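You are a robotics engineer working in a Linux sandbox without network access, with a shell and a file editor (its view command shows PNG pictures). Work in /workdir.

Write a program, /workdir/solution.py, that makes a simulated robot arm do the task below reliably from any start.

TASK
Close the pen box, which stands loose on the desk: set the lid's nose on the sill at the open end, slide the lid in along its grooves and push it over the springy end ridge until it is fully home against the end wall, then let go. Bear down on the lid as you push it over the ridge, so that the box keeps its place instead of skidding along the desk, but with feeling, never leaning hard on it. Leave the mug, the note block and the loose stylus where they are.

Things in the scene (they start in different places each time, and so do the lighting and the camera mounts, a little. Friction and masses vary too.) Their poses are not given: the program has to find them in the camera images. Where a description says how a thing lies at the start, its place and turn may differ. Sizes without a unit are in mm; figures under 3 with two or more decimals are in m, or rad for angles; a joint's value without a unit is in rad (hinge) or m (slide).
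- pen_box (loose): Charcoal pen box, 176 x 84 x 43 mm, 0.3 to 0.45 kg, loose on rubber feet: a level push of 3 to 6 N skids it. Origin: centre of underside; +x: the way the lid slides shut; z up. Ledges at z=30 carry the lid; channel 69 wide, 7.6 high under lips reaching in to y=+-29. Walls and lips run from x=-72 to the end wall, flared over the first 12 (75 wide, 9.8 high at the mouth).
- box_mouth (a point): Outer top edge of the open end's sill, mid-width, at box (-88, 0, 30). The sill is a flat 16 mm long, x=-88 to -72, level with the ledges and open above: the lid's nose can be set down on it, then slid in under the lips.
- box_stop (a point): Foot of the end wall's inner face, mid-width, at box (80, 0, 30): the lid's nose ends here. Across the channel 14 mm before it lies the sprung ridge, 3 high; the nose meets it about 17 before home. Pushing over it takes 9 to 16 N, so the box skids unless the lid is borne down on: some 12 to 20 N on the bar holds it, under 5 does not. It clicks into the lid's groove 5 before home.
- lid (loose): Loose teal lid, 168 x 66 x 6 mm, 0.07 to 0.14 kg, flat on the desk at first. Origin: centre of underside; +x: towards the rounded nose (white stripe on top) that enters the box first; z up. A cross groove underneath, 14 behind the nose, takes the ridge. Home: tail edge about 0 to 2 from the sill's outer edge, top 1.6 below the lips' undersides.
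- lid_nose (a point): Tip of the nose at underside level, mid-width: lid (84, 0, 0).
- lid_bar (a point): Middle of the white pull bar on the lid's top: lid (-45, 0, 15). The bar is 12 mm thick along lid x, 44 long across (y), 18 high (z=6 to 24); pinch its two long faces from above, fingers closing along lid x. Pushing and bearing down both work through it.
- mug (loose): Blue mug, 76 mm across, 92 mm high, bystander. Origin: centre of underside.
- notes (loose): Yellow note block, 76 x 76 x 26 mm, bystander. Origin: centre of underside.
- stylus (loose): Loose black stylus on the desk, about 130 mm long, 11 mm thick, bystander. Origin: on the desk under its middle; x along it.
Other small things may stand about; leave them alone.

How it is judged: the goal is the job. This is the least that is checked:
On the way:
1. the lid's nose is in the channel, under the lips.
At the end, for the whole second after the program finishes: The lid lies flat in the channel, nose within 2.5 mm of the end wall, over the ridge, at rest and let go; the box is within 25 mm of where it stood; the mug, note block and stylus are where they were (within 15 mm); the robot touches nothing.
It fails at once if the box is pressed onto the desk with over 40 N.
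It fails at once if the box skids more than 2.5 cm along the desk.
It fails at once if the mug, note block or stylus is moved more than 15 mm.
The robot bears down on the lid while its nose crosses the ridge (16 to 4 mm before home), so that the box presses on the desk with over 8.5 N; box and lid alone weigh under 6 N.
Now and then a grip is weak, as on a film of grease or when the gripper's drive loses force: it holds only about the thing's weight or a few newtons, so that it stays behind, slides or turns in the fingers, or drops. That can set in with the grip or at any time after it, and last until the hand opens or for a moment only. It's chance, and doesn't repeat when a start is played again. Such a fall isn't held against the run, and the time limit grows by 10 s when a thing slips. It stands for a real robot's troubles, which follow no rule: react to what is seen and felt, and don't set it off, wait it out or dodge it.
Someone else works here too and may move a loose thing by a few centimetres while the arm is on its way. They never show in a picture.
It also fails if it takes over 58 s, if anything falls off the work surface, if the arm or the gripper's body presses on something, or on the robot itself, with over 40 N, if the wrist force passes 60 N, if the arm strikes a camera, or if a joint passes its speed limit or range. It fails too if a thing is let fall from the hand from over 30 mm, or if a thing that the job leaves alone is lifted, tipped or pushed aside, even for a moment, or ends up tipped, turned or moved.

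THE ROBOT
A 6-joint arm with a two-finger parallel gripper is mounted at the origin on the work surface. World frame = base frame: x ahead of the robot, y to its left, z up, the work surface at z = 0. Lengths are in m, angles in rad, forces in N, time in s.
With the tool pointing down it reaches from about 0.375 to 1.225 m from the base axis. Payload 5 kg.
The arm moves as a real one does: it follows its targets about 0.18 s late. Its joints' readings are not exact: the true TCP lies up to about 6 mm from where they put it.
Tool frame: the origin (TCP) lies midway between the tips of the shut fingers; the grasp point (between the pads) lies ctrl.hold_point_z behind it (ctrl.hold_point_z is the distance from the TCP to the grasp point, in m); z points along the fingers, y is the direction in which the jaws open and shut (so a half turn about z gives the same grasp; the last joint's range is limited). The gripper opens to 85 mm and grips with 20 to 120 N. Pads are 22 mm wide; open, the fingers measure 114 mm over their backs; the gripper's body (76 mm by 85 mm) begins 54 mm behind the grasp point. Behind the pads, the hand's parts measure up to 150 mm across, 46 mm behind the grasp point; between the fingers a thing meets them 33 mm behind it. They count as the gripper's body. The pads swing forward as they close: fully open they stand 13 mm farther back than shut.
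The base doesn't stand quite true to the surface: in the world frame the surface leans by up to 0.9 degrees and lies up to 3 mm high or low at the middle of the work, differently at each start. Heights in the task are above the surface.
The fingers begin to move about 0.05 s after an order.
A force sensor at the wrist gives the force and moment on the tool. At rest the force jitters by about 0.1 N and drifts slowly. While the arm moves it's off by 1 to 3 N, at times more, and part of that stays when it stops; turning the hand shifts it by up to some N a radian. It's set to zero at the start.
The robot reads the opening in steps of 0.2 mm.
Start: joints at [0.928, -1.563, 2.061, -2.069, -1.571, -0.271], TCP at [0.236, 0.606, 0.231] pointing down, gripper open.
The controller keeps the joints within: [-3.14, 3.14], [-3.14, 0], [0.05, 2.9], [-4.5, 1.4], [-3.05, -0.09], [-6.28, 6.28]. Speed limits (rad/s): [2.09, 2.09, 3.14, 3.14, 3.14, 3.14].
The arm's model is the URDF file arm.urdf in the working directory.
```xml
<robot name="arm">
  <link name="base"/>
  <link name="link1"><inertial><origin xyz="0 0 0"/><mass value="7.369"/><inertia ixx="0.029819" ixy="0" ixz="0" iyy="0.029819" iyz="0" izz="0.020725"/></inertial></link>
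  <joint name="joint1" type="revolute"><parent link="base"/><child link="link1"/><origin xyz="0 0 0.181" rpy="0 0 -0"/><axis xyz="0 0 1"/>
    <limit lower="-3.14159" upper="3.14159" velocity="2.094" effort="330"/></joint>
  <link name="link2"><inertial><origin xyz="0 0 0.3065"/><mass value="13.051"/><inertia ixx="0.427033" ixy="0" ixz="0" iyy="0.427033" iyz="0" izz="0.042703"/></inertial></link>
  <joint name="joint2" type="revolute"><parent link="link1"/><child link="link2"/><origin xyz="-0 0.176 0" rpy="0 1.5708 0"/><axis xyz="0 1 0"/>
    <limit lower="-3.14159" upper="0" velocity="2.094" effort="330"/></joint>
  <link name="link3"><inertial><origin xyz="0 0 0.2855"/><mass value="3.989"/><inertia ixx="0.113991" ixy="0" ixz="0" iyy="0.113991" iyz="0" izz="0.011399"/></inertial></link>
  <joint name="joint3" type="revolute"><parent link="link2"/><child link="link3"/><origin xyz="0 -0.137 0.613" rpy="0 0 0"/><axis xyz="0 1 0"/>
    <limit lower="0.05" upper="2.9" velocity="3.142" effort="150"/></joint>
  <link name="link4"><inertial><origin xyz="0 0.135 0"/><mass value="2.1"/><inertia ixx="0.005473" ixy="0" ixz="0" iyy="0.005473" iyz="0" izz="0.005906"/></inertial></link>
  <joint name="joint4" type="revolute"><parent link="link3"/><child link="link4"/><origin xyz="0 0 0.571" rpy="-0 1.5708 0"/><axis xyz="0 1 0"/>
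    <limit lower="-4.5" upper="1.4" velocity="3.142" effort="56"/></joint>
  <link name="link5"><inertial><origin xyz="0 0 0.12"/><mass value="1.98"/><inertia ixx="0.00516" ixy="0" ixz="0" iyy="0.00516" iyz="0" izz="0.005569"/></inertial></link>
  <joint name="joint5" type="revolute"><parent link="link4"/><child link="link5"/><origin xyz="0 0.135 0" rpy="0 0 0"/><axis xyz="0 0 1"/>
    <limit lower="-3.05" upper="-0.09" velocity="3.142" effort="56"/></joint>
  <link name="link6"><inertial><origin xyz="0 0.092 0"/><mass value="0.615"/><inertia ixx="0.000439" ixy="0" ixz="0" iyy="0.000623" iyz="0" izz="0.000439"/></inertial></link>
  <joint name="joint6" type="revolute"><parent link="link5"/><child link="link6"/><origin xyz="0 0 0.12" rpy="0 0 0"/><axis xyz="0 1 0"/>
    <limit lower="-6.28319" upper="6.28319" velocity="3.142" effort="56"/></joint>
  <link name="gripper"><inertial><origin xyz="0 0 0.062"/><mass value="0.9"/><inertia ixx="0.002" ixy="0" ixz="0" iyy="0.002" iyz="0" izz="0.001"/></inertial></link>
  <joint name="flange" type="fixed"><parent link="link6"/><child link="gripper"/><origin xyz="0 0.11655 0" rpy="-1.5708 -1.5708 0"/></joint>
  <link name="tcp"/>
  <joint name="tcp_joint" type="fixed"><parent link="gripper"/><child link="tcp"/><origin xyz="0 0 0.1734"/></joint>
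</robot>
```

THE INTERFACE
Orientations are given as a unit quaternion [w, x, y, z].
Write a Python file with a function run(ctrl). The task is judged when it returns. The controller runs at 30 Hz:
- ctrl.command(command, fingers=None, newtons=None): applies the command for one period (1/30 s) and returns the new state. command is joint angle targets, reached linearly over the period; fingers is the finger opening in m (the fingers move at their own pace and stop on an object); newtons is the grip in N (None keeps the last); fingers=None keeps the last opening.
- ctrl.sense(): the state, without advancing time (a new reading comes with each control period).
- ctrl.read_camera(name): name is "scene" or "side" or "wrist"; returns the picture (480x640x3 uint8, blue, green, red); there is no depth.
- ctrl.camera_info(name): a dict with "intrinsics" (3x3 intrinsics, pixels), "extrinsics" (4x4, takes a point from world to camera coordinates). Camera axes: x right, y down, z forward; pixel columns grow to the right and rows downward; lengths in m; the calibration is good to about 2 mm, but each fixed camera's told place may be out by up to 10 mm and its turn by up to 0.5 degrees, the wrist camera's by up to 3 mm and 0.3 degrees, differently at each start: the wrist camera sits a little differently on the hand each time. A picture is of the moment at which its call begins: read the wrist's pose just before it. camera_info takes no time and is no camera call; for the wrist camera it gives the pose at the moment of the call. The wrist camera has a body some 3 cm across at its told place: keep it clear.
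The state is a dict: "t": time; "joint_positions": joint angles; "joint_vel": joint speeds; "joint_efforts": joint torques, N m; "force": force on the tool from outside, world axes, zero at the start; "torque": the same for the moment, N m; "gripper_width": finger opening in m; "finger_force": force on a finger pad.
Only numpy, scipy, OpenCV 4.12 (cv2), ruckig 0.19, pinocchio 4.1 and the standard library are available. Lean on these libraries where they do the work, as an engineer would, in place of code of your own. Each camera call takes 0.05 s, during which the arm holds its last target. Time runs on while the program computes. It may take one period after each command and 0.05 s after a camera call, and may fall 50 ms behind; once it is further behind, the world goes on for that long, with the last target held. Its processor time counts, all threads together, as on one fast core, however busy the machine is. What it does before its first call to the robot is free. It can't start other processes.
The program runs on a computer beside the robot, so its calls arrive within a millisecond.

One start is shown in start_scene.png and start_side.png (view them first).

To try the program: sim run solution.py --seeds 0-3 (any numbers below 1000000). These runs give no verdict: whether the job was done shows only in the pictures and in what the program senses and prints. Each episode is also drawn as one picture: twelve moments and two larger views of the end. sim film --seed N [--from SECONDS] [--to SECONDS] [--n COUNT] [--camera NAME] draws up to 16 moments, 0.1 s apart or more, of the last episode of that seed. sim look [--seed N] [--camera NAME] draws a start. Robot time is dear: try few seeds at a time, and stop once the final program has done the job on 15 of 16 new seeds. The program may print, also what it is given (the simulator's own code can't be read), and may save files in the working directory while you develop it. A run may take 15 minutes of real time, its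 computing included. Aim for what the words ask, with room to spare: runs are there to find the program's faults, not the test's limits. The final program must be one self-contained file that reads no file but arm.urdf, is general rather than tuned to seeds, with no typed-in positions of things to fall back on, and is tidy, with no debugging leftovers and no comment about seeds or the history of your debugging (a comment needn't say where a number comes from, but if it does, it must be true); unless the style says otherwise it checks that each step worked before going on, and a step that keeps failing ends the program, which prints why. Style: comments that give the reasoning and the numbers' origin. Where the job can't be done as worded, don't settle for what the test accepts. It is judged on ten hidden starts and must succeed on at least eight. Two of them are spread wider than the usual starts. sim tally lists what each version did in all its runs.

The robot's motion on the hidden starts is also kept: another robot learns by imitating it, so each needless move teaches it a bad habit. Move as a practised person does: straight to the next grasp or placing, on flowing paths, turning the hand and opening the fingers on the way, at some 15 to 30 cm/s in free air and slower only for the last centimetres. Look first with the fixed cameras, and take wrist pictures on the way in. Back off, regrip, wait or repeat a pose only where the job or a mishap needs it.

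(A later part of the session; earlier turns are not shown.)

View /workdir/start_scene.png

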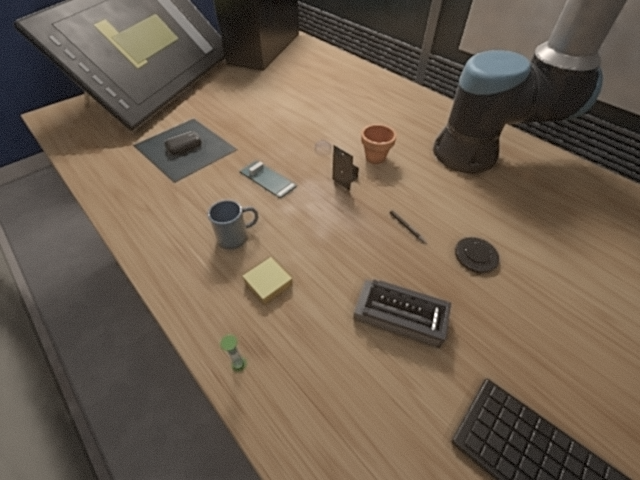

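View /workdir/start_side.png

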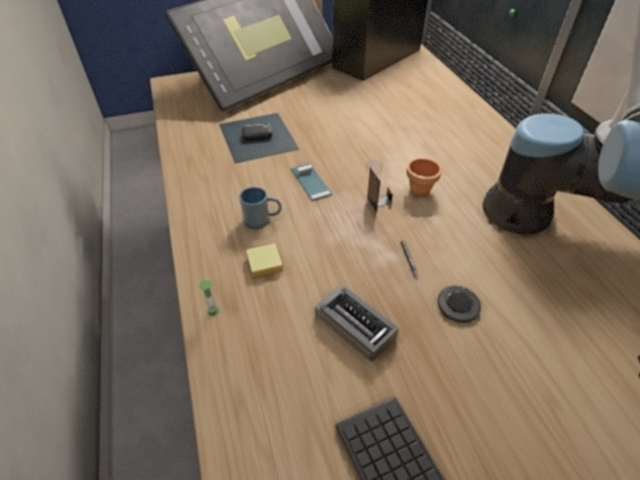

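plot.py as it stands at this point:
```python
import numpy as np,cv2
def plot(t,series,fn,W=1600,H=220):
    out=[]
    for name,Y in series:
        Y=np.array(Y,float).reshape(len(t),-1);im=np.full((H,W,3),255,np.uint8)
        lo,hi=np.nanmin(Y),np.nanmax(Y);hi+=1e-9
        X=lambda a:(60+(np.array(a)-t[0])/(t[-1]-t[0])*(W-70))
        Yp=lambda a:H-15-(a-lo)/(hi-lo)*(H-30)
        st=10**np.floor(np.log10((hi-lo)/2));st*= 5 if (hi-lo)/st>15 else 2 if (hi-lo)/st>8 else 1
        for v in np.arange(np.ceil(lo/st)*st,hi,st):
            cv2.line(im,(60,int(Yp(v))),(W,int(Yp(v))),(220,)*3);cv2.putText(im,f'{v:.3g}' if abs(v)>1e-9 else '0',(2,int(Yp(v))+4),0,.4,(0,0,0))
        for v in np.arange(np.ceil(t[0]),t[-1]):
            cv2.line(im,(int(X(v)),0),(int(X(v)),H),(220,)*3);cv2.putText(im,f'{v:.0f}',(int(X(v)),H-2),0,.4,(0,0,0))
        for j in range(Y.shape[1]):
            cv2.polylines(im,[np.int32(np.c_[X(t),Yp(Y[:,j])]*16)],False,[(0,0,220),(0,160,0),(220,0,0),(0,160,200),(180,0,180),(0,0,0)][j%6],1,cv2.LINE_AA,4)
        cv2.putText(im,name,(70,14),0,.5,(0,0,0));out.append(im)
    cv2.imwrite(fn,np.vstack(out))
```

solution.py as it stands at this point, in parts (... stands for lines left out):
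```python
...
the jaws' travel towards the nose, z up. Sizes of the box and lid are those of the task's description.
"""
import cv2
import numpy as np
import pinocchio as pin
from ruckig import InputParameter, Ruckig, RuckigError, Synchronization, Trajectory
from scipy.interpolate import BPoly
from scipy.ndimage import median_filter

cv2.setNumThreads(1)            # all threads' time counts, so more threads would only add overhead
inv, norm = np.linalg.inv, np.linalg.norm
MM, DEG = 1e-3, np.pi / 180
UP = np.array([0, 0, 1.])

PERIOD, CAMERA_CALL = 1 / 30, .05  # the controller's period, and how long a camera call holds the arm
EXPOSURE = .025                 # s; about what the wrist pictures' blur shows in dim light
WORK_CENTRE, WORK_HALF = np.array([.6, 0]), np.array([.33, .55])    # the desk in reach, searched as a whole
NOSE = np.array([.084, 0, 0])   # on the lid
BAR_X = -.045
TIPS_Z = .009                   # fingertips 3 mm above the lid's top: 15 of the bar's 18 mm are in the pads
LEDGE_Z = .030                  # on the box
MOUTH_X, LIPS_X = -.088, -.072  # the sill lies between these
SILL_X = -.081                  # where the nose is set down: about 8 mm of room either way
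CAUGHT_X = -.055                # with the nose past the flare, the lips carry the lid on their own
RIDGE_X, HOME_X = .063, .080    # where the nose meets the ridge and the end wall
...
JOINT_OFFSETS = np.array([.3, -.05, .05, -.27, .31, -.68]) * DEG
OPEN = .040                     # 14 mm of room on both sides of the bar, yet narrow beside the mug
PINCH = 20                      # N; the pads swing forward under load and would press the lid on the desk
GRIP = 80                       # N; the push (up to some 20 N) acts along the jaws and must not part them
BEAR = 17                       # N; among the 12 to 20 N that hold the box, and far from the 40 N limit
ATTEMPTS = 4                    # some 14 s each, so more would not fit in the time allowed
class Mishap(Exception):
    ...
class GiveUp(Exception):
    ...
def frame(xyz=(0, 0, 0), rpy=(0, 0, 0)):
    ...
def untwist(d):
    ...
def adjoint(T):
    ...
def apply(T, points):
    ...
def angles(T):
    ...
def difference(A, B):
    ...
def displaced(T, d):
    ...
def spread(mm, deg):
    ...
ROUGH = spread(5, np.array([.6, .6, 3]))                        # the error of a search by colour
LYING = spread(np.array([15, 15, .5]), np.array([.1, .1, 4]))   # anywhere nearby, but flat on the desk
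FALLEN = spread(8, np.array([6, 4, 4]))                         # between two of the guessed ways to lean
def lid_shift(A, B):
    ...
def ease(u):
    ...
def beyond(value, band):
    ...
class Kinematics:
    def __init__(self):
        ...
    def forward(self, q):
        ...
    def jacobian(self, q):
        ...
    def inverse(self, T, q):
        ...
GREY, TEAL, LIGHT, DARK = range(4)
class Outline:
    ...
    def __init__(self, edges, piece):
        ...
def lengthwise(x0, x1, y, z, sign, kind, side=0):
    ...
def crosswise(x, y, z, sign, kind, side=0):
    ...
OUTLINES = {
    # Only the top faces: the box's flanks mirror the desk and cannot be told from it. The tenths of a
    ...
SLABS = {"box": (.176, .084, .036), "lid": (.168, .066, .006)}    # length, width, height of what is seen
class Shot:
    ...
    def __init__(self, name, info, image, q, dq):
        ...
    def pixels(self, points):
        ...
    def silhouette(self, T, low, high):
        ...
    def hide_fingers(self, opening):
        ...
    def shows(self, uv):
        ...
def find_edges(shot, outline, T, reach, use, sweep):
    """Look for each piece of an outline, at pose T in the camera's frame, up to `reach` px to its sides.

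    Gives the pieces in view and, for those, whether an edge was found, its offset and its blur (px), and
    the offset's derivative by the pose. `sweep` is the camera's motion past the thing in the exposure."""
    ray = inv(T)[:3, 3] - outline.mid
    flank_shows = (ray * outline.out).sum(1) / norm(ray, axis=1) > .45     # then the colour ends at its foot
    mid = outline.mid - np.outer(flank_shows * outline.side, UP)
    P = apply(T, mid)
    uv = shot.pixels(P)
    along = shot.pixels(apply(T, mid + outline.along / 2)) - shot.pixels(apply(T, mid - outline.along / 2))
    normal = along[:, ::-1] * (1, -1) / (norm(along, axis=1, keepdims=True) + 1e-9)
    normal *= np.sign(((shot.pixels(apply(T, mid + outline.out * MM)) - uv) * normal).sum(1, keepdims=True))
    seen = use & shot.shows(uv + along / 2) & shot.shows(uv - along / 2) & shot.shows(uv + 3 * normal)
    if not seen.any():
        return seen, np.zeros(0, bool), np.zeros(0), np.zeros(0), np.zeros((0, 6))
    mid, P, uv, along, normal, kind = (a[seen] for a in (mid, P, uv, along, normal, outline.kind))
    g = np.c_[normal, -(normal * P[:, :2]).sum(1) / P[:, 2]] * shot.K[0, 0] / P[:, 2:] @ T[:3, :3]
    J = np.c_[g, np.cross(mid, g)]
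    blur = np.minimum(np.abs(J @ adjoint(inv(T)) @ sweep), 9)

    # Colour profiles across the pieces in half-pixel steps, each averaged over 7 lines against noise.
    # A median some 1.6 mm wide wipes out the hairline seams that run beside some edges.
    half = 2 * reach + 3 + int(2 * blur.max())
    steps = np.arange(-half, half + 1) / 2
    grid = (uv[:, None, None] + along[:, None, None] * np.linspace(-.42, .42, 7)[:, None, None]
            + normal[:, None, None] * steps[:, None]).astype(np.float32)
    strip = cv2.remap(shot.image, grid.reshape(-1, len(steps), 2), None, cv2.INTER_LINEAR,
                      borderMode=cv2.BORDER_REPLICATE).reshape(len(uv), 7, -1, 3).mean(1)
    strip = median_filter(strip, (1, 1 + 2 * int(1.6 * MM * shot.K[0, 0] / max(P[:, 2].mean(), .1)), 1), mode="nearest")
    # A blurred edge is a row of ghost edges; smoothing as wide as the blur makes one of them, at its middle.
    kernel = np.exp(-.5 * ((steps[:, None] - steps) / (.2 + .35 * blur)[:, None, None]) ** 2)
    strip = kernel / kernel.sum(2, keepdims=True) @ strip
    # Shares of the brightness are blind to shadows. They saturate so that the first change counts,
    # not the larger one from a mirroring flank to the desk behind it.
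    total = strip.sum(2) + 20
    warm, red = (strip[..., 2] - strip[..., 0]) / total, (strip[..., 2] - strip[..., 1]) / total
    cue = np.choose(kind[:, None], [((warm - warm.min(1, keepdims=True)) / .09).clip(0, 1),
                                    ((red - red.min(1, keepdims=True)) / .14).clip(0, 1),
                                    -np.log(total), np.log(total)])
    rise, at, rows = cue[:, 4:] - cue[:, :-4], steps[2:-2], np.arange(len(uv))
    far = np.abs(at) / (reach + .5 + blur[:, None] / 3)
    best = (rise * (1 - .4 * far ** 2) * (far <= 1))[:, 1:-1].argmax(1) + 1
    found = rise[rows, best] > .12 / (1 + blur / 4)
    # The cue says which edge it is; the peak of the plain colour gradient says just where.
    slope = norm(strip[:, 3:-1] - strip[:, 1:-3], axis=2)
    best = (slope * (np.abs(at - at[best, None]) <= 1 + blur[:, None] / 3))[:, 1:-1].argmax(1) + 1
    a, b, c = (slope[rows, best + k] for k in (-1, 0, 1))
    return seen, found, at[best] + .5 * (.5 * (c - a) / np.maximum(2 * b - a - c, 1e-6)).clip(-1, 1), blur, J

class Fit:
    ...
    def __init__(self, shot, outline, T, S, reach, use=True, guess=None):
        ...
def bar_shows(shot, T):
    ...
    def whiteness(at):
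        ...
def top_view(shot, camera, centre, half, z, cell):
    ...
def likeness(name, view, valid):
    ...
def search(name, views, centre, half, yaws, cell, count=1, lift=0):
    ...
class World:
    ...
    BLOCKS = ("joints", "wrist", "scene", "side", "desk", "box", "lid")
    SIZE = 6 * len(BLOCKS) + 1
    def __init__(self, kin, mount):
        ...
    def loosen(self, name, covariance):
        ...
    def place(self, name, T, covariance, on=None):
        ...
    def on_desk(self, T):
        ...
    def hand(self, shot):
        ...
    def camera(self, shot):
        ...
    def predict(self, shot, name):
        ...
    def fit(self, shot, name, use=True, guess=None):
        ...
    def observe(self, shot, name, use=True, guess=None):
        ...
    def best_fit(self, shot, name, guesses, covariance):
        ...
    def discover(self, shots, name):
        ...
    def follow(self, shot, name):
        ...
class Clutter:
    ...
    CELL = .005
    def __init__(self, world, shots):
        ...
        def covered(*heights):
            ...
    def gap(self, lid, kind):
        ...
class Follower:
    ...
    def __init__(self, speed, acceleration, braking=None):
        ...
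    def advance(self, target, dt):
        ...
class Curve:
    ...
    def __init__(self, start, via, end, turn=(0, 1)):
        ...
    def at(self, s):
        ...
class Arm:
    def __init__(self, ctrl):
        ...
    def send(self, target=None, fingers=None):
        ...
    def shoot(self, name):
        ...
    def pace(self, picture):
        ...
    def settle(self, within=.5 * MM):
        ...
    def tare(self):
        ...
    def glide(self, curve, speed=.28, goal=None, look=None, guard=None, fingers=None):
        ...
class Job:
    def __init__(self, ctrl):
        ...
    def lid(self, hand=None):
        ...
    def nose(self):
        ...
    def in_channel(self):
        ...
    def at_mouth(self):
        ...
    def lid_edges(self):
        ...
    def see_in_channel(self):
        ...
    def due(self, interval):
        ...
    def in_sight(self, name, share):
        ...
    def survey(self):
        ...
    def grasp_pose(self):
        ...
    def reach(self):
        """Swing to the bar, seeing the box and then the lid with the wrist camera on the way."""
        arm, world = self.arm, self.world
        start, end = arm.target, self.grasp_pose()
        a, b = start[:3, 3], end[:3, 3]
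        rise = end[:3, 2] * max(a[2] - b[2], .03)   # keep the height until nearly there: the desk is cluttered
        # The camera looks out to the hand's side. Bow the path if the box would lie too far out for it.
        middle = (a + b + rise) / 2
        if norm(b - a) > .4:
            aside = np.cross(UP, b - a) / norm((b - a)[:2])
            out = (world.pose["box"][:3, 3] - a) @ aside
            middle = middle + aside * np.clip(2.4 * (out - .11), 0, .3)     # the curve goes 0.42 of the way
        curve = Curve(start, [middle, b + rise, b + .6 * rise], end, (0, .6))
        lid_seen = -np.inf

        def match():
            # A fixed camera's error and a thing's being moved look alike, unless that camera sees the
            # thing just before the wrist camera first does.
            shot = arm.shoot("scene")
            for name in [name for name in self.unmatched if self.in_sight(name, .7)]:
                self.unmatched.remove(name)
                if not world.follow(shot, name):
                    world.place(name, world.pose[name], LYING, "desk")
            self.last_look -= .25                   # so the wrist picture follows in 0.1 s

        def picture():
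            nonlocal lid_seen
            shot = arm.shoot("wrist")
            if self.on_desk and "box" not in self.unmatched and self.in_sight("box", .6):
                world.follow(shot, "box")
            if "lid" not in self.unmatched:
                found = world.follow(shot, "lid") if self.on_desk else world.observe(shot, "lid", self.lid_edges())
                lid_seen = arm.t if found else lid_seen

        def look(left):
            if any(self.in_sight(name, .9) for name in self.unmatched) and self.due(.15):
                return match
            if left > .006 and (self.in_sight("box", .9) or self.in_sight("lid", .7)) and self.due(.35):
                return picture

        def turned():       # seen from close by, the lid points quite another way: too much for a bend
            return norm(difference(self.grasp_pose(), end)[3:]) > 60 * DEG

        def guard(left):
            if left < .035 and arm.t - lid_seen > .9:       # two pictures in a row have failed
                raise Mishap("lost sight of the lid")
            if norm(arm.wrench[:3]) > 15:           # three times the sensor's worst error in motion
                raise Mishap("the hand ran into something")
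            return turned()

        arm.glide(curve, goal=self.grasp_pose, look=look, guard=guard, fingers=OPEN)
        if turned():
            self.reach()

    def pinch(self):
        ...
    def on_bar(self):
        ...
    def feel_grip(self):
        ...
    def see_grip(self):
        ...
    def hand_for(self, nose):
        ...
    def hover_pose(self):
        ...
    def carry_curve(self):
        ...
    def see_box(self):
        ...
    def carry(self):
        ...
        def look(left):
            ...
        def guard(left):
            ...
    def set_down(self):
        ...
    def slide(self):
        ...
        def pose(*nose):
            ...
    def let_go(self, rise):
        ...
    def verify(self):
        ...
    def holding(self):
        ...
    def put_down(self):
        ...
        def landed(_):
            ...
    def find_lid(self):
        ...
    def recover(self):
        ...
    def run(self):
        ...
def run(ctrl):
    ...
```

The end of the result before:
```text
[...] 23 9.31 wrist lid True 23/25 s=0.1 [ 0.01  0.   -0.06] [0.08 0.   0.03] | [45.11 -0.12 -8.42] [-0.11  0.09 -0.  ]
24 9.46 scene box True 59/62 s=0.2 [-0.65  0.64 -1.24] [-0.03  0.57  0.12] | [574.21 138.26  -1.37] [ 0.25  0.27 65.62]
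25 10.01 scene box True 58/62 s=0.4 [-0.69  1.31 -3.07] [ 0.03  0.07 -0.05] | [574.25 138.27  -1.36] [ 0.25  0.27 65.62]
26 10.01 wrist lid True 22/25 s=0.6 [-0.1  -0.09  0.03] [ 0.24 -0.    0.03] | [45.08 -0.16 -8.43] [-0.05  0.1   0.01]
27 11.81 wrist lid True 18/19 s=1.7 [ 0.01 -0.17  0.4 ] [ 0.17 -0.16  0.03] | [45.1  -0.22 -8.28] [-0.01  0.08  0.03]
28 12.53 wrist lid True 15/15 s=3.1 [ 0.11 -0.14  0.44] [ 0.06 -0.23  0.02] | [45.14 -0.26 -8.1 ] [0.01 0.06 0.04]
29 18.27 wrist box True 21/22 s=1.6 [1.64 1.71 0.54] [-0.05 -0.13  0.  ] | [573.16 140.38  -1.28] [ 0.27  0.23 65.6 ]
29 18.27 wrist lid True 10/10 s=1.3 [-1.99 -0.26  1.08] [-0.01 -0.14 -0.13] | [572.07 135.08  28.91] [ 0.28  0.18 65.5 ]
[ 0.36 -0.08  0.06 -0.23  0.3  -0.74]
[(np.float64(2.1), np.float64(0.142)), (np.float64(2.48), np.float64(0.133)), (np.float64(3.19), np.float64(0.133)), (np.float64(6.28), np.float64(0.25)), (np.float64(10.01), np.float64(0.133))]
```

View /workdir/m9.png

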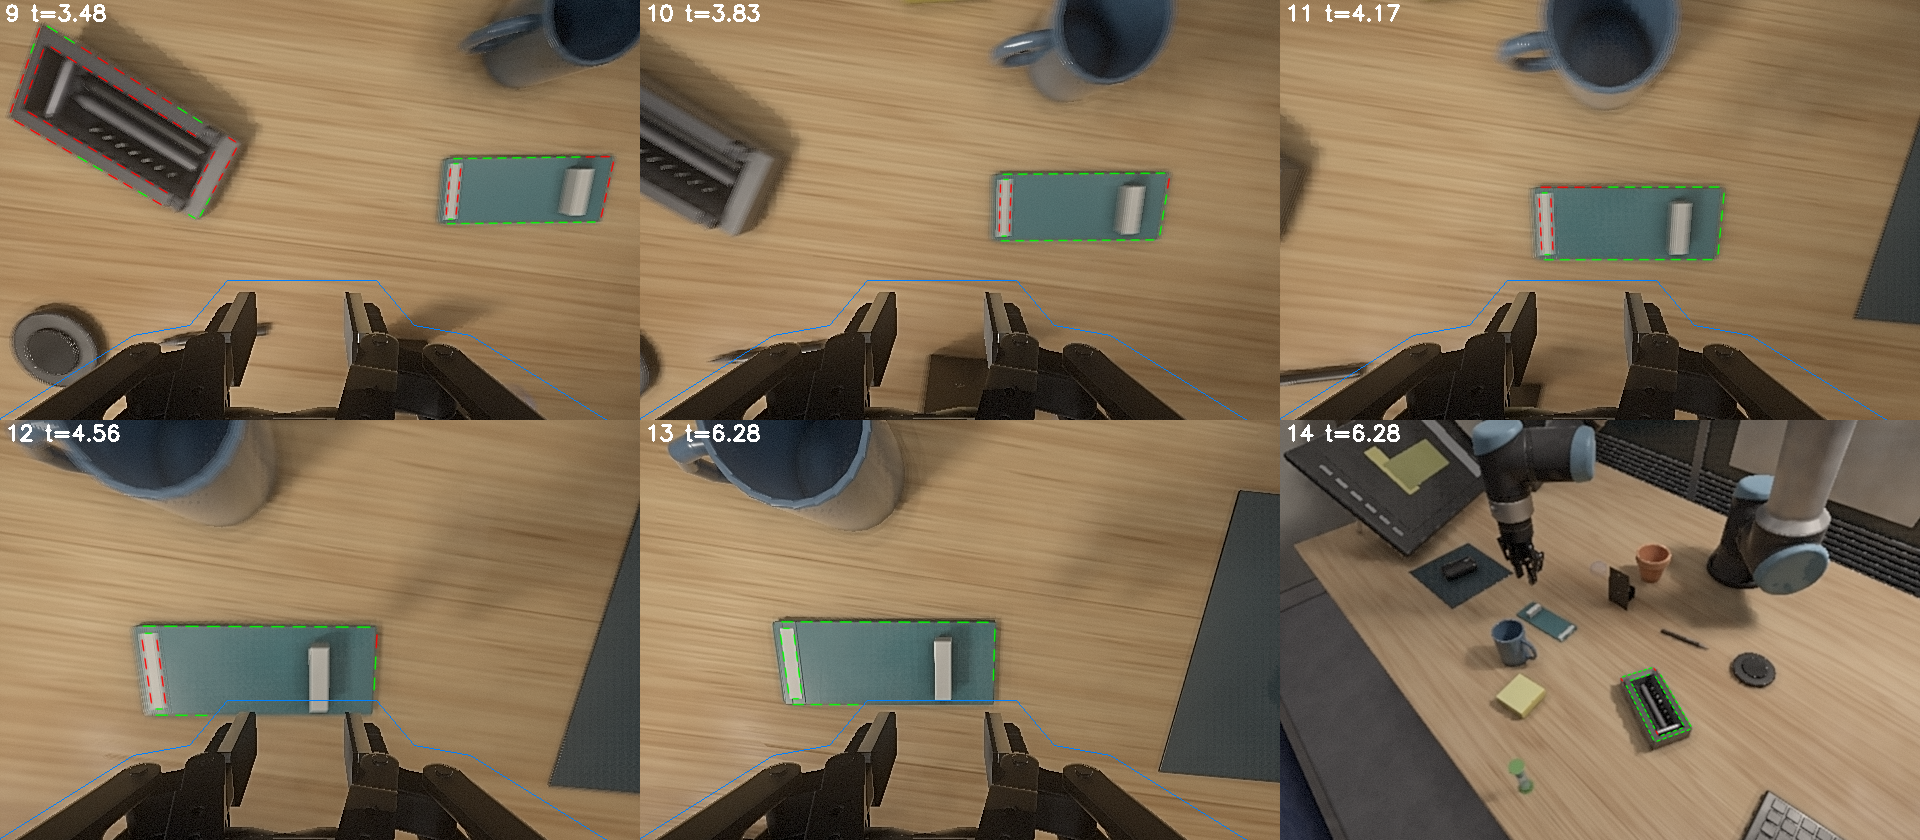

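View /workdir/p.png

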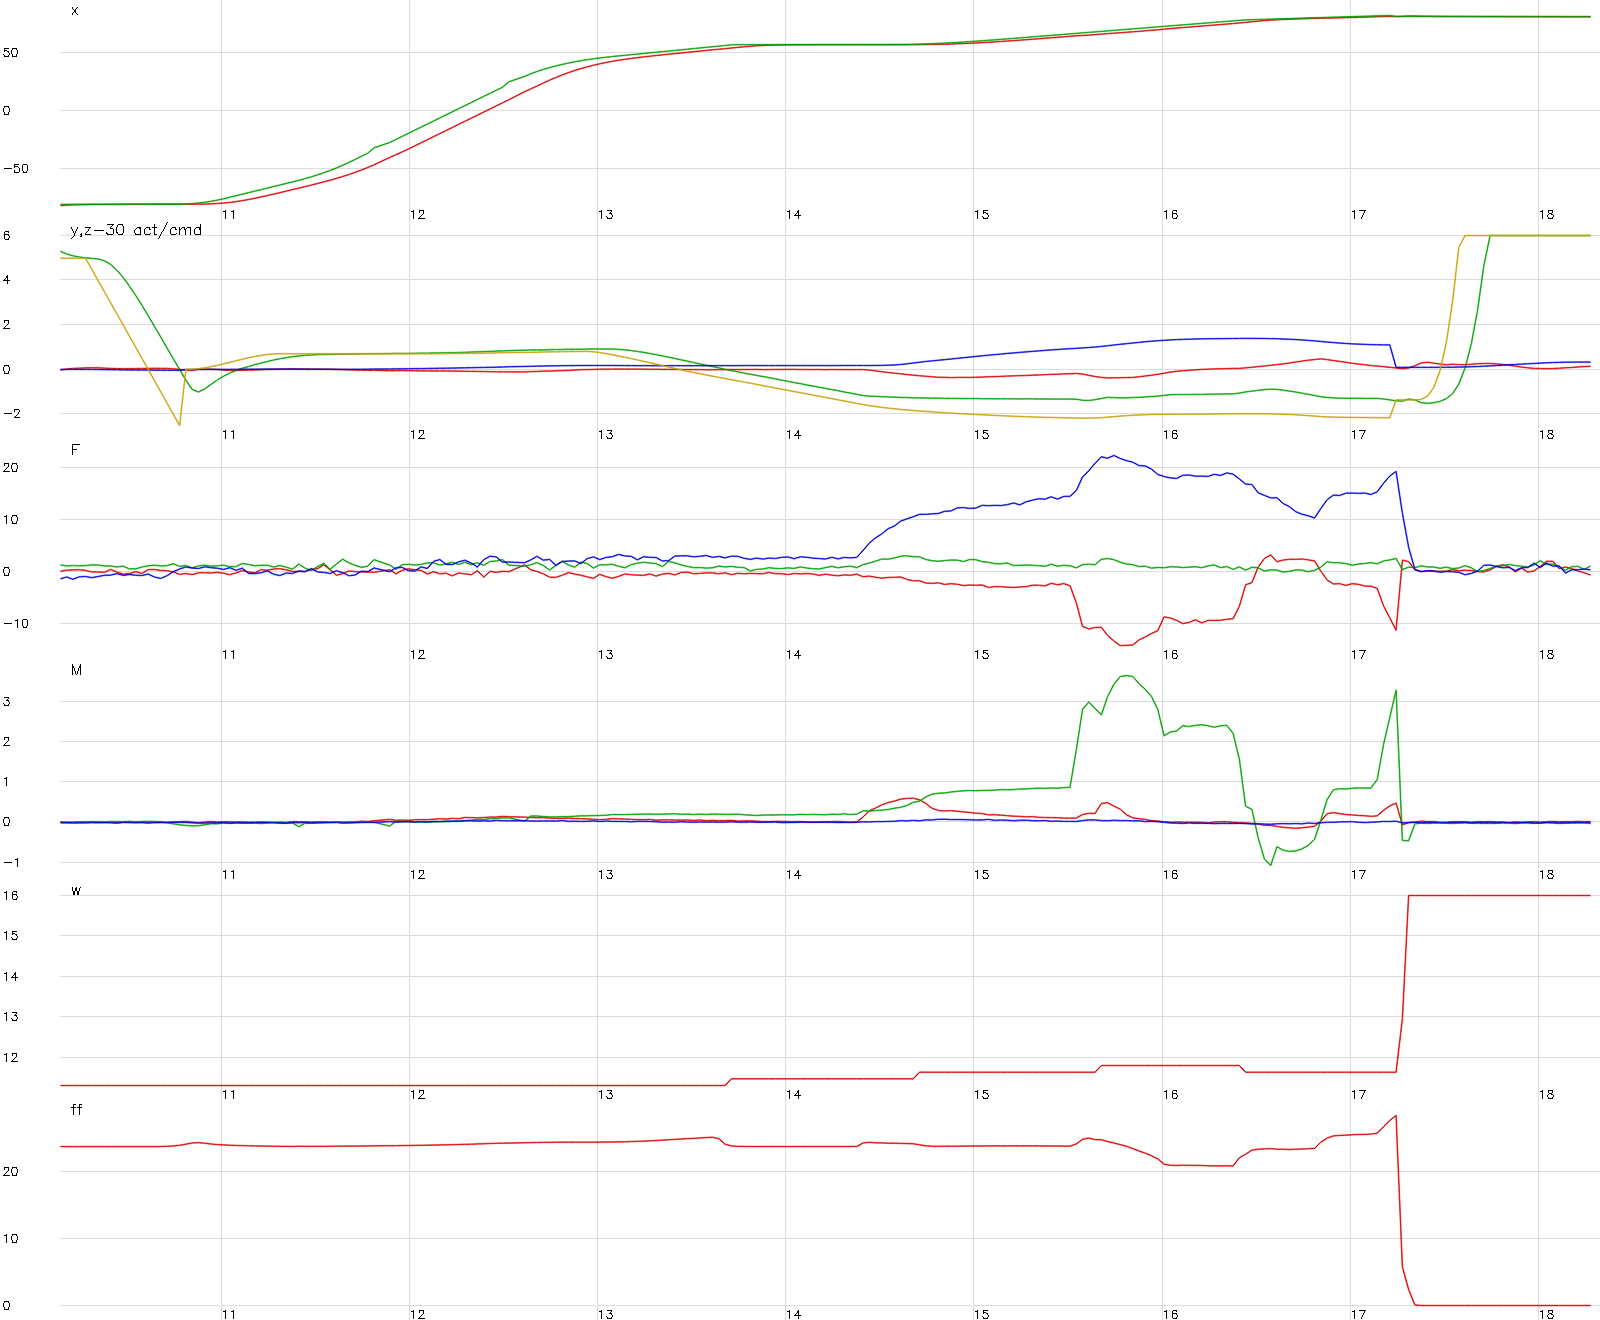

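```bash
cd /workdir; python - <<'EOF'
exec(open('edlib.py').read())
rep("        lid_seen = -np.inf\n","        misses = 2                                  # pictures in a row that have not shown the lid\n")
rep("nonlocal lid_seen","nonlocal misses")
rep("                lid_seen = arm.t if found else lid_seen\n","                misses = 0 if found else misses + 1\n")
rep("if left > .006 and (self.in_sight(\"box\", .9) or self.in_sight(\"lid\", .7)) and self.due(.35):","""interval = .15 if misses and left < .1 else .35
            if left > .006 and (self.in_sight("box", .9) or self.in_sight("lid", .7)) and self.due(interval):""")
rep("if left < .035 and arm.t - lid_seen > .9:       # two pictures in a row have failed","if left < .03 and misses >= 2:")
between("    kernel = np.exp(","    # Shares of the",'''    kernel = np.exp(-.5 * (np.arange(len(steps), dtype=np.float32) / 2 / np.float32(.2 + .35 * blur)[:, None]) ** 2)
    kernel = np.where(kernel > 1e-4, kernel, 0)[:, toeplitz(np.arange(len(steps)))]
    strip = kernel @ np.float32(strip) / kernel.sum(2, keepdims=True)
''')
rep("from scipy.ndimage","from scipy.linalg import toeplitz\nfrom scipy.ndimage")
save()
EOF
cat > prof.py <<'E'
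from solution import *
import pickle,cProfile,pstats,time
kin=Kinematics();L=pickle.load(open('d/r941105.pkl','rb'));mount=inv(kin.forward(L['shots'][0]['q']))@L['shots'][0]['told']
def sh(i):
    S=L['shots'][i];s=Shot(S['name'],dict(intrinsics=S['K'],extrinsics=inv(S['told'])),S['image'],S['q'],S['dq'])
    if s.name=='wrist' and i: s.hide_fingers(S['width']);s.sweep=adjoint(inv(mount))@kin.jacobian(s.q)@s.dq*EXPOSURE
    return s
w=World(kin,mount);w.observe(sh(0),'pads');[w.discover([sh(1),sh(2)],n) for n in('box','lid')]
p=cProfile.Profile();p.enable()
for i in range(3,8):
    t=time.process_time();w.follow(sh(i),'box');print(i,time.process_time()-t)
p.disable();pstats.Stats(p).sort_stats('tottime').print_stats(6)
E
python prof.py
```

```text
3 0.017799235000000024
4 0.05828921599999992
5 0.04752830699999988
6 0.07068859699999996
7 0.05552419900000016
         53018 function calls (52946 primitive calls) in 0.250 seconds

   Ordered by: internal time
   List reduced from 210 to 6 due to restriction <6>

   ncalls  tottime  percall  cumtime  percall filename:lineno(function)
       72    0.064    0.001    0.162    0.002 /workdir/solution.py:220(find_edges)
       68    0.039    0.001    0.039    0.001 {matchTemplate}
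     1495    0.020    0.000    0.020    0.000 {method 'reduce' of 'numpy.ufunc' objects}
       72    0.015    0.000    0.015    0.000 {remap}
       64    0.012    0.000    0.012    0.000 {built-in method scipy.ndimage._nd_image.rank_filter}
       18    0.010    0.001    0.188    0.010 /workdir/solution.py:274(__init__)
```

```bash
cd /workdir; python - <<'E'
from solution import *
from plot import plot
import pickle
kin=Kinematics();L=pickle.load(open('d/r926452.pkl','rb'));T=L['ticks'];t=np.array([k['t'] for k in T])
P=np.array([kin.forward(np.array(k['joint_positions']))[:3,3] for k in T]);V=[norm((kin.jacobian(np.array(k['joint_positions']))@k['joint_vel'])[:3]) for k in T]
plot(t,[('speed',V),('pos',P),('z',P[:,2]),('width',[k['gripper_width'] for k in T])],'p.png')
E
awk 'length>120{print FILENAME": "FNR}' solution.py; sim run solution.py --seeds 200-207 | grep -v drawn
```

View /workdir/p.png

```text
solution.py: 328
seed 200: ran (15.54 s, 0.09 s of it while the program computed)
  peaks (forces smoothed over 0.04 s; joint_speed as a share of its limit): {'wrist_N': 24.04, 'joint_speed': 0.33}
  printed:
    Closed: the nose is seen -0.3 mm from the end wall.
seed 201: ran (15.92 s, 0.21 s of it while the program computed)
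  peaks (forces smoothed over 0.04 s; joint_speed as a share of its limit): {'wrist_N': 24.23, 'joint_speed': 0.35}
  printed:
    Closed: the nose is seen -0.9 mm from the end wall.
seed 202: ran (16.09 s, 0.16 s of it while the program computed)
  peaks (forces smoothed over 0.04 s; joint_speed as a share of its limit): {'wrist_N': 23.22, 'joint_speed': 0.29}
  printed:
    Closed: the nose is seen -1.2 mm from the end wall.
seed 203: ran (15.22 s, 0.14 s of it while the program computed)
  peaks (forces smoothed over 0.04 s; joint_speed as a share of its limit): {'wrist_N': 22.54, 'joint_speed': 0.31}; upsets: ['lid was moved 23 mm at 3.5 s']
  printed:
    Closed: the nose is seen -0.1 mm from the end wall.
seed 204: ran (15.98 s, 0.2 s of it while the program computed)
  peaks (forces smoothed over 0.04 s; joint_speed as a share of its limit): {'wrist_N': 23.59, 'joint_speed': 0.31}
  printed:
    Closed: the nose is seen -0.6 mm from the end wall.
seed 205: ran (15.64 s, 0.17 s of it while the program computed)
  peaks (forces smoothed over 0.04 s; joint_speed as a share of its limit): {'wrist_N': 25.63, 'joint_speed': 0.37}; upsets: ['lid was moved 21 mm at 3.6 s']
  printed:
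    Closed: the nose is seen -0.3 mm from the end wall.
seed 206: ran (16.1 s, 0.13 s of it while the program computed)
  peaks (forces smoothed over 0.04 s; joint_speed as a share of its limit): {'wrist_N': 22.13, 'joint_speed': 0.31}; upsets: ['lid was moved 22 mm at 4.1 s']
  printed:
    Closed: the nose is seen -0.5 mm from the end wall.
seed 207: ran (16.61 s, 0.28 s of it while the program computed)
  peaks (forces smoothed over 0.04 s; joint_speed as a share of its limit): {'wrist_N': 23.53, 'joint_speed': 0.34}; upsets: ['lid was moved 16 mm at 3.7 s']
  printed:
    Closed: the nose is seen -0.7 mm from the end wall.
8 run
```

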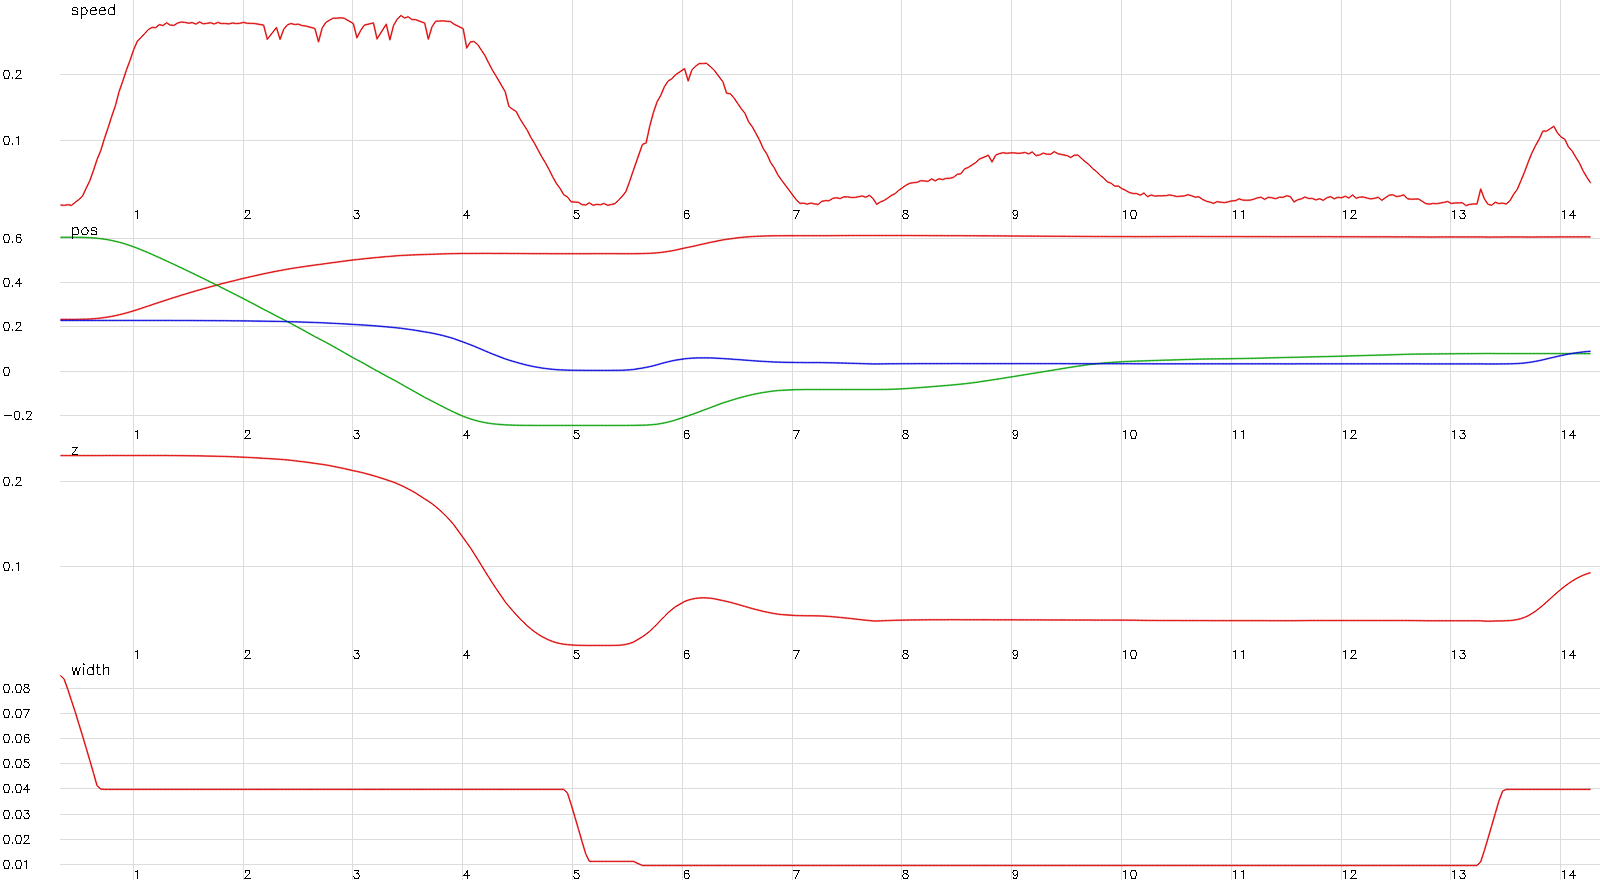

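```bash
cd /workdir; sim run solution.py --seeds 208-215 | grep -v drawn; sim tally | tail -4; python - <<'E'
import cv2,glob,numpy as np,os
ims=[]
for s in range(200,216):
    im=cv2.imread(max(glob.glob(f'pics/film_*_{s}.png'),key=os.path.getmtime))[675+140:675+340,40:440];im=cv2.resize(im,None,fx=1.2,fy=1.2);cv2.putText(im,str(s),(5,20),0,.7,(255,255,255),2);ims.append(im)
cv2.imwrite('m.png',np.vstack([np.hstack(ims[i:i+4]) for i in range(0,16,4)]))
E
```

View /workdir/m.png

```text
seed 208: ran (16.44 s, 0.17 s of it while the program computed)
  peaks (forces smoothed over 0.04 s; joint_speed as a share of its limit): {'wrist_N': 22.92, 'joint_speed': 0.28}
  printed:
    Closed: the nose is seen -0.0 mm from the end wall.
seed 209: ran (15.57 s, 0.23 s of it while the program computed)
  peaks (forces smoothed over 0.04 s; joint_speed as a share of its limit): {'wrist_N': 25.87, 'joint_speed': 0.45}
  printed:
    Closed: the nose is seen -0.5 mm from the end wall.
seed 210: ran (15.42 s, 0.15 s of it while the program computed)
  peaks (forces smoothed over 0.04 s; joint_speed as a share of its limit): {'wrist_N': 23.36, 'joint_speed': 0.36}; upsets: ['lid was moved 23 mm at 3.5 s']
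  printed:
    Closed: the nose is seen -0.3 mm from the end wall.
seed 211: ran (15.58 s, 0.2 s of it while the program computed)
  peaks (forces smoothed over 0.04 s; joint_speed as a share of its limit): {'wrist_N': 21.73, 'joint_speed': 0.31}; upsets: ['lid was moved 22 mm at 3.8 s']
  printed:
    Closed: the nose is seen -0.1 mm from the end wall.
seed 212: ran (18.97 s, 0.28 s of it while the program computed)
  peaks (forces smoothed over 0.04 s; joint_speed as a share of its limit): {'wrist_N': 21.71, 'joint_speed': 0.32}
  printed:
    At 9.4 s the lid slipped in the fingers.
    Closed: the nose is seen 0.2 mm from the end wall.
seed 213: ran (15.42 s, 0.12 s of it while the program computed)
  peaks (forces smoothed over 0.04 s; joint_speed as a share of its limit): {'wrist_N': 22.94, 'joint_speed': 0.34}
  printed:
    Closed: the nose is seen -0.6 mm from the end wall.
seed 214: ran (16.17 s, 0.23 s of it while the program computed)
  peaks (forces smoothed over 0.04 s; joint_speed as a share of its limit): {'wrist_N': 22.04, 'joint_speed': 0.32}; upsets: ['lid was moved 24 mm at 3.4 s']
  printed:
    Closed: the nose is seen -0.9 mm from the end wall.
seed 215: ran (16.47 s, 0.17 s of it while the program computed)
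  peaks (forces smoothed over 0.04 s; joint_speed as a share of its limit): {'wrist_N': 22.28, 'joint_speed': 0.35}; upsets: ['lid was moved 25 mm at 3.7 s']
  printed:
    Closed: the nose is seen -0.7 mm from the end wall.
8 run
version 6, dev.py: 8 runs, on seeds 8-15; peak wrist force 28 N, highest fall 0 mm, largest shift of a thing to be left alone 0 mm
version 7, dev.py: 14 runs, on seeds 4-5,10-15,100-103; peak wrist force 32 N, highest fall 28 mm, largest shift of a thing to be left alone 2 mm
version 8, solution.py: 8 runs, on seeds 100-107; peak wrist force 28 N, highest fall 0 mm, largest shift of a thing to be left alone 0 mm
version 9, solution.py as it stands: 16 runs, on seeds 200-215; peak wrist force 26 N, highest fall 0 mm, largest shift of a thing to be left alone 31 mm
```

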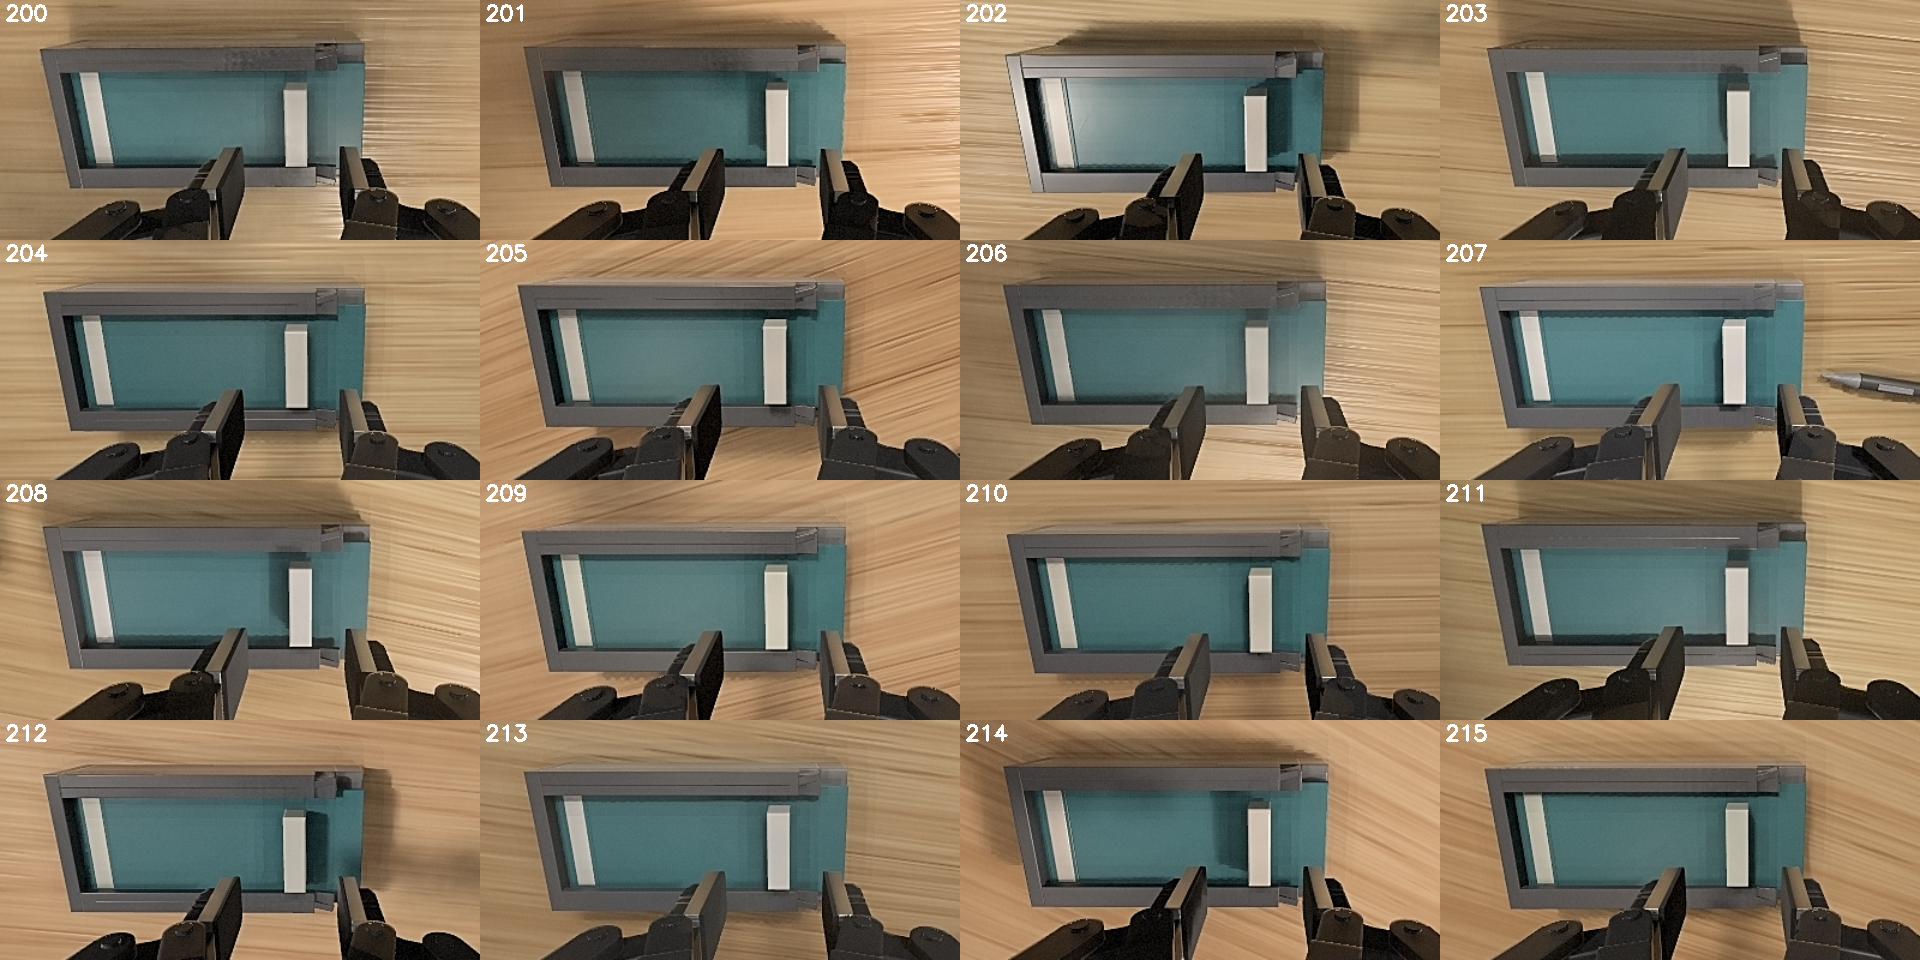

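```bash
cd /workdir; python - <<'E'
import cv2,glob,numpy as np,os
ims=[]
for s in range(200,216):
    f=cv2.imread(max(glob.glob(f'pics/film_*_{s}.png'),key=os.path.getmtime));a=f[0:225,0:300];b=f[450:675,900:1200]
    im=np.dstack([a[...,2],a[...,2],b[...,2]])[30:200,50:270];im=cv2.resize(im,None,fx=2.2,fy=2.2,interpolation=cv2.INTER_CUBIC);cv2.putText(im,str(s),(5,20),0,.7,(255,255,255),2);ims.append(im)
cv2.imwrite('m.png',np.vstack([np.hstack(ims[i:i+4]) for i in range(0,16,4)]))
E
```

View /workdir/m.png

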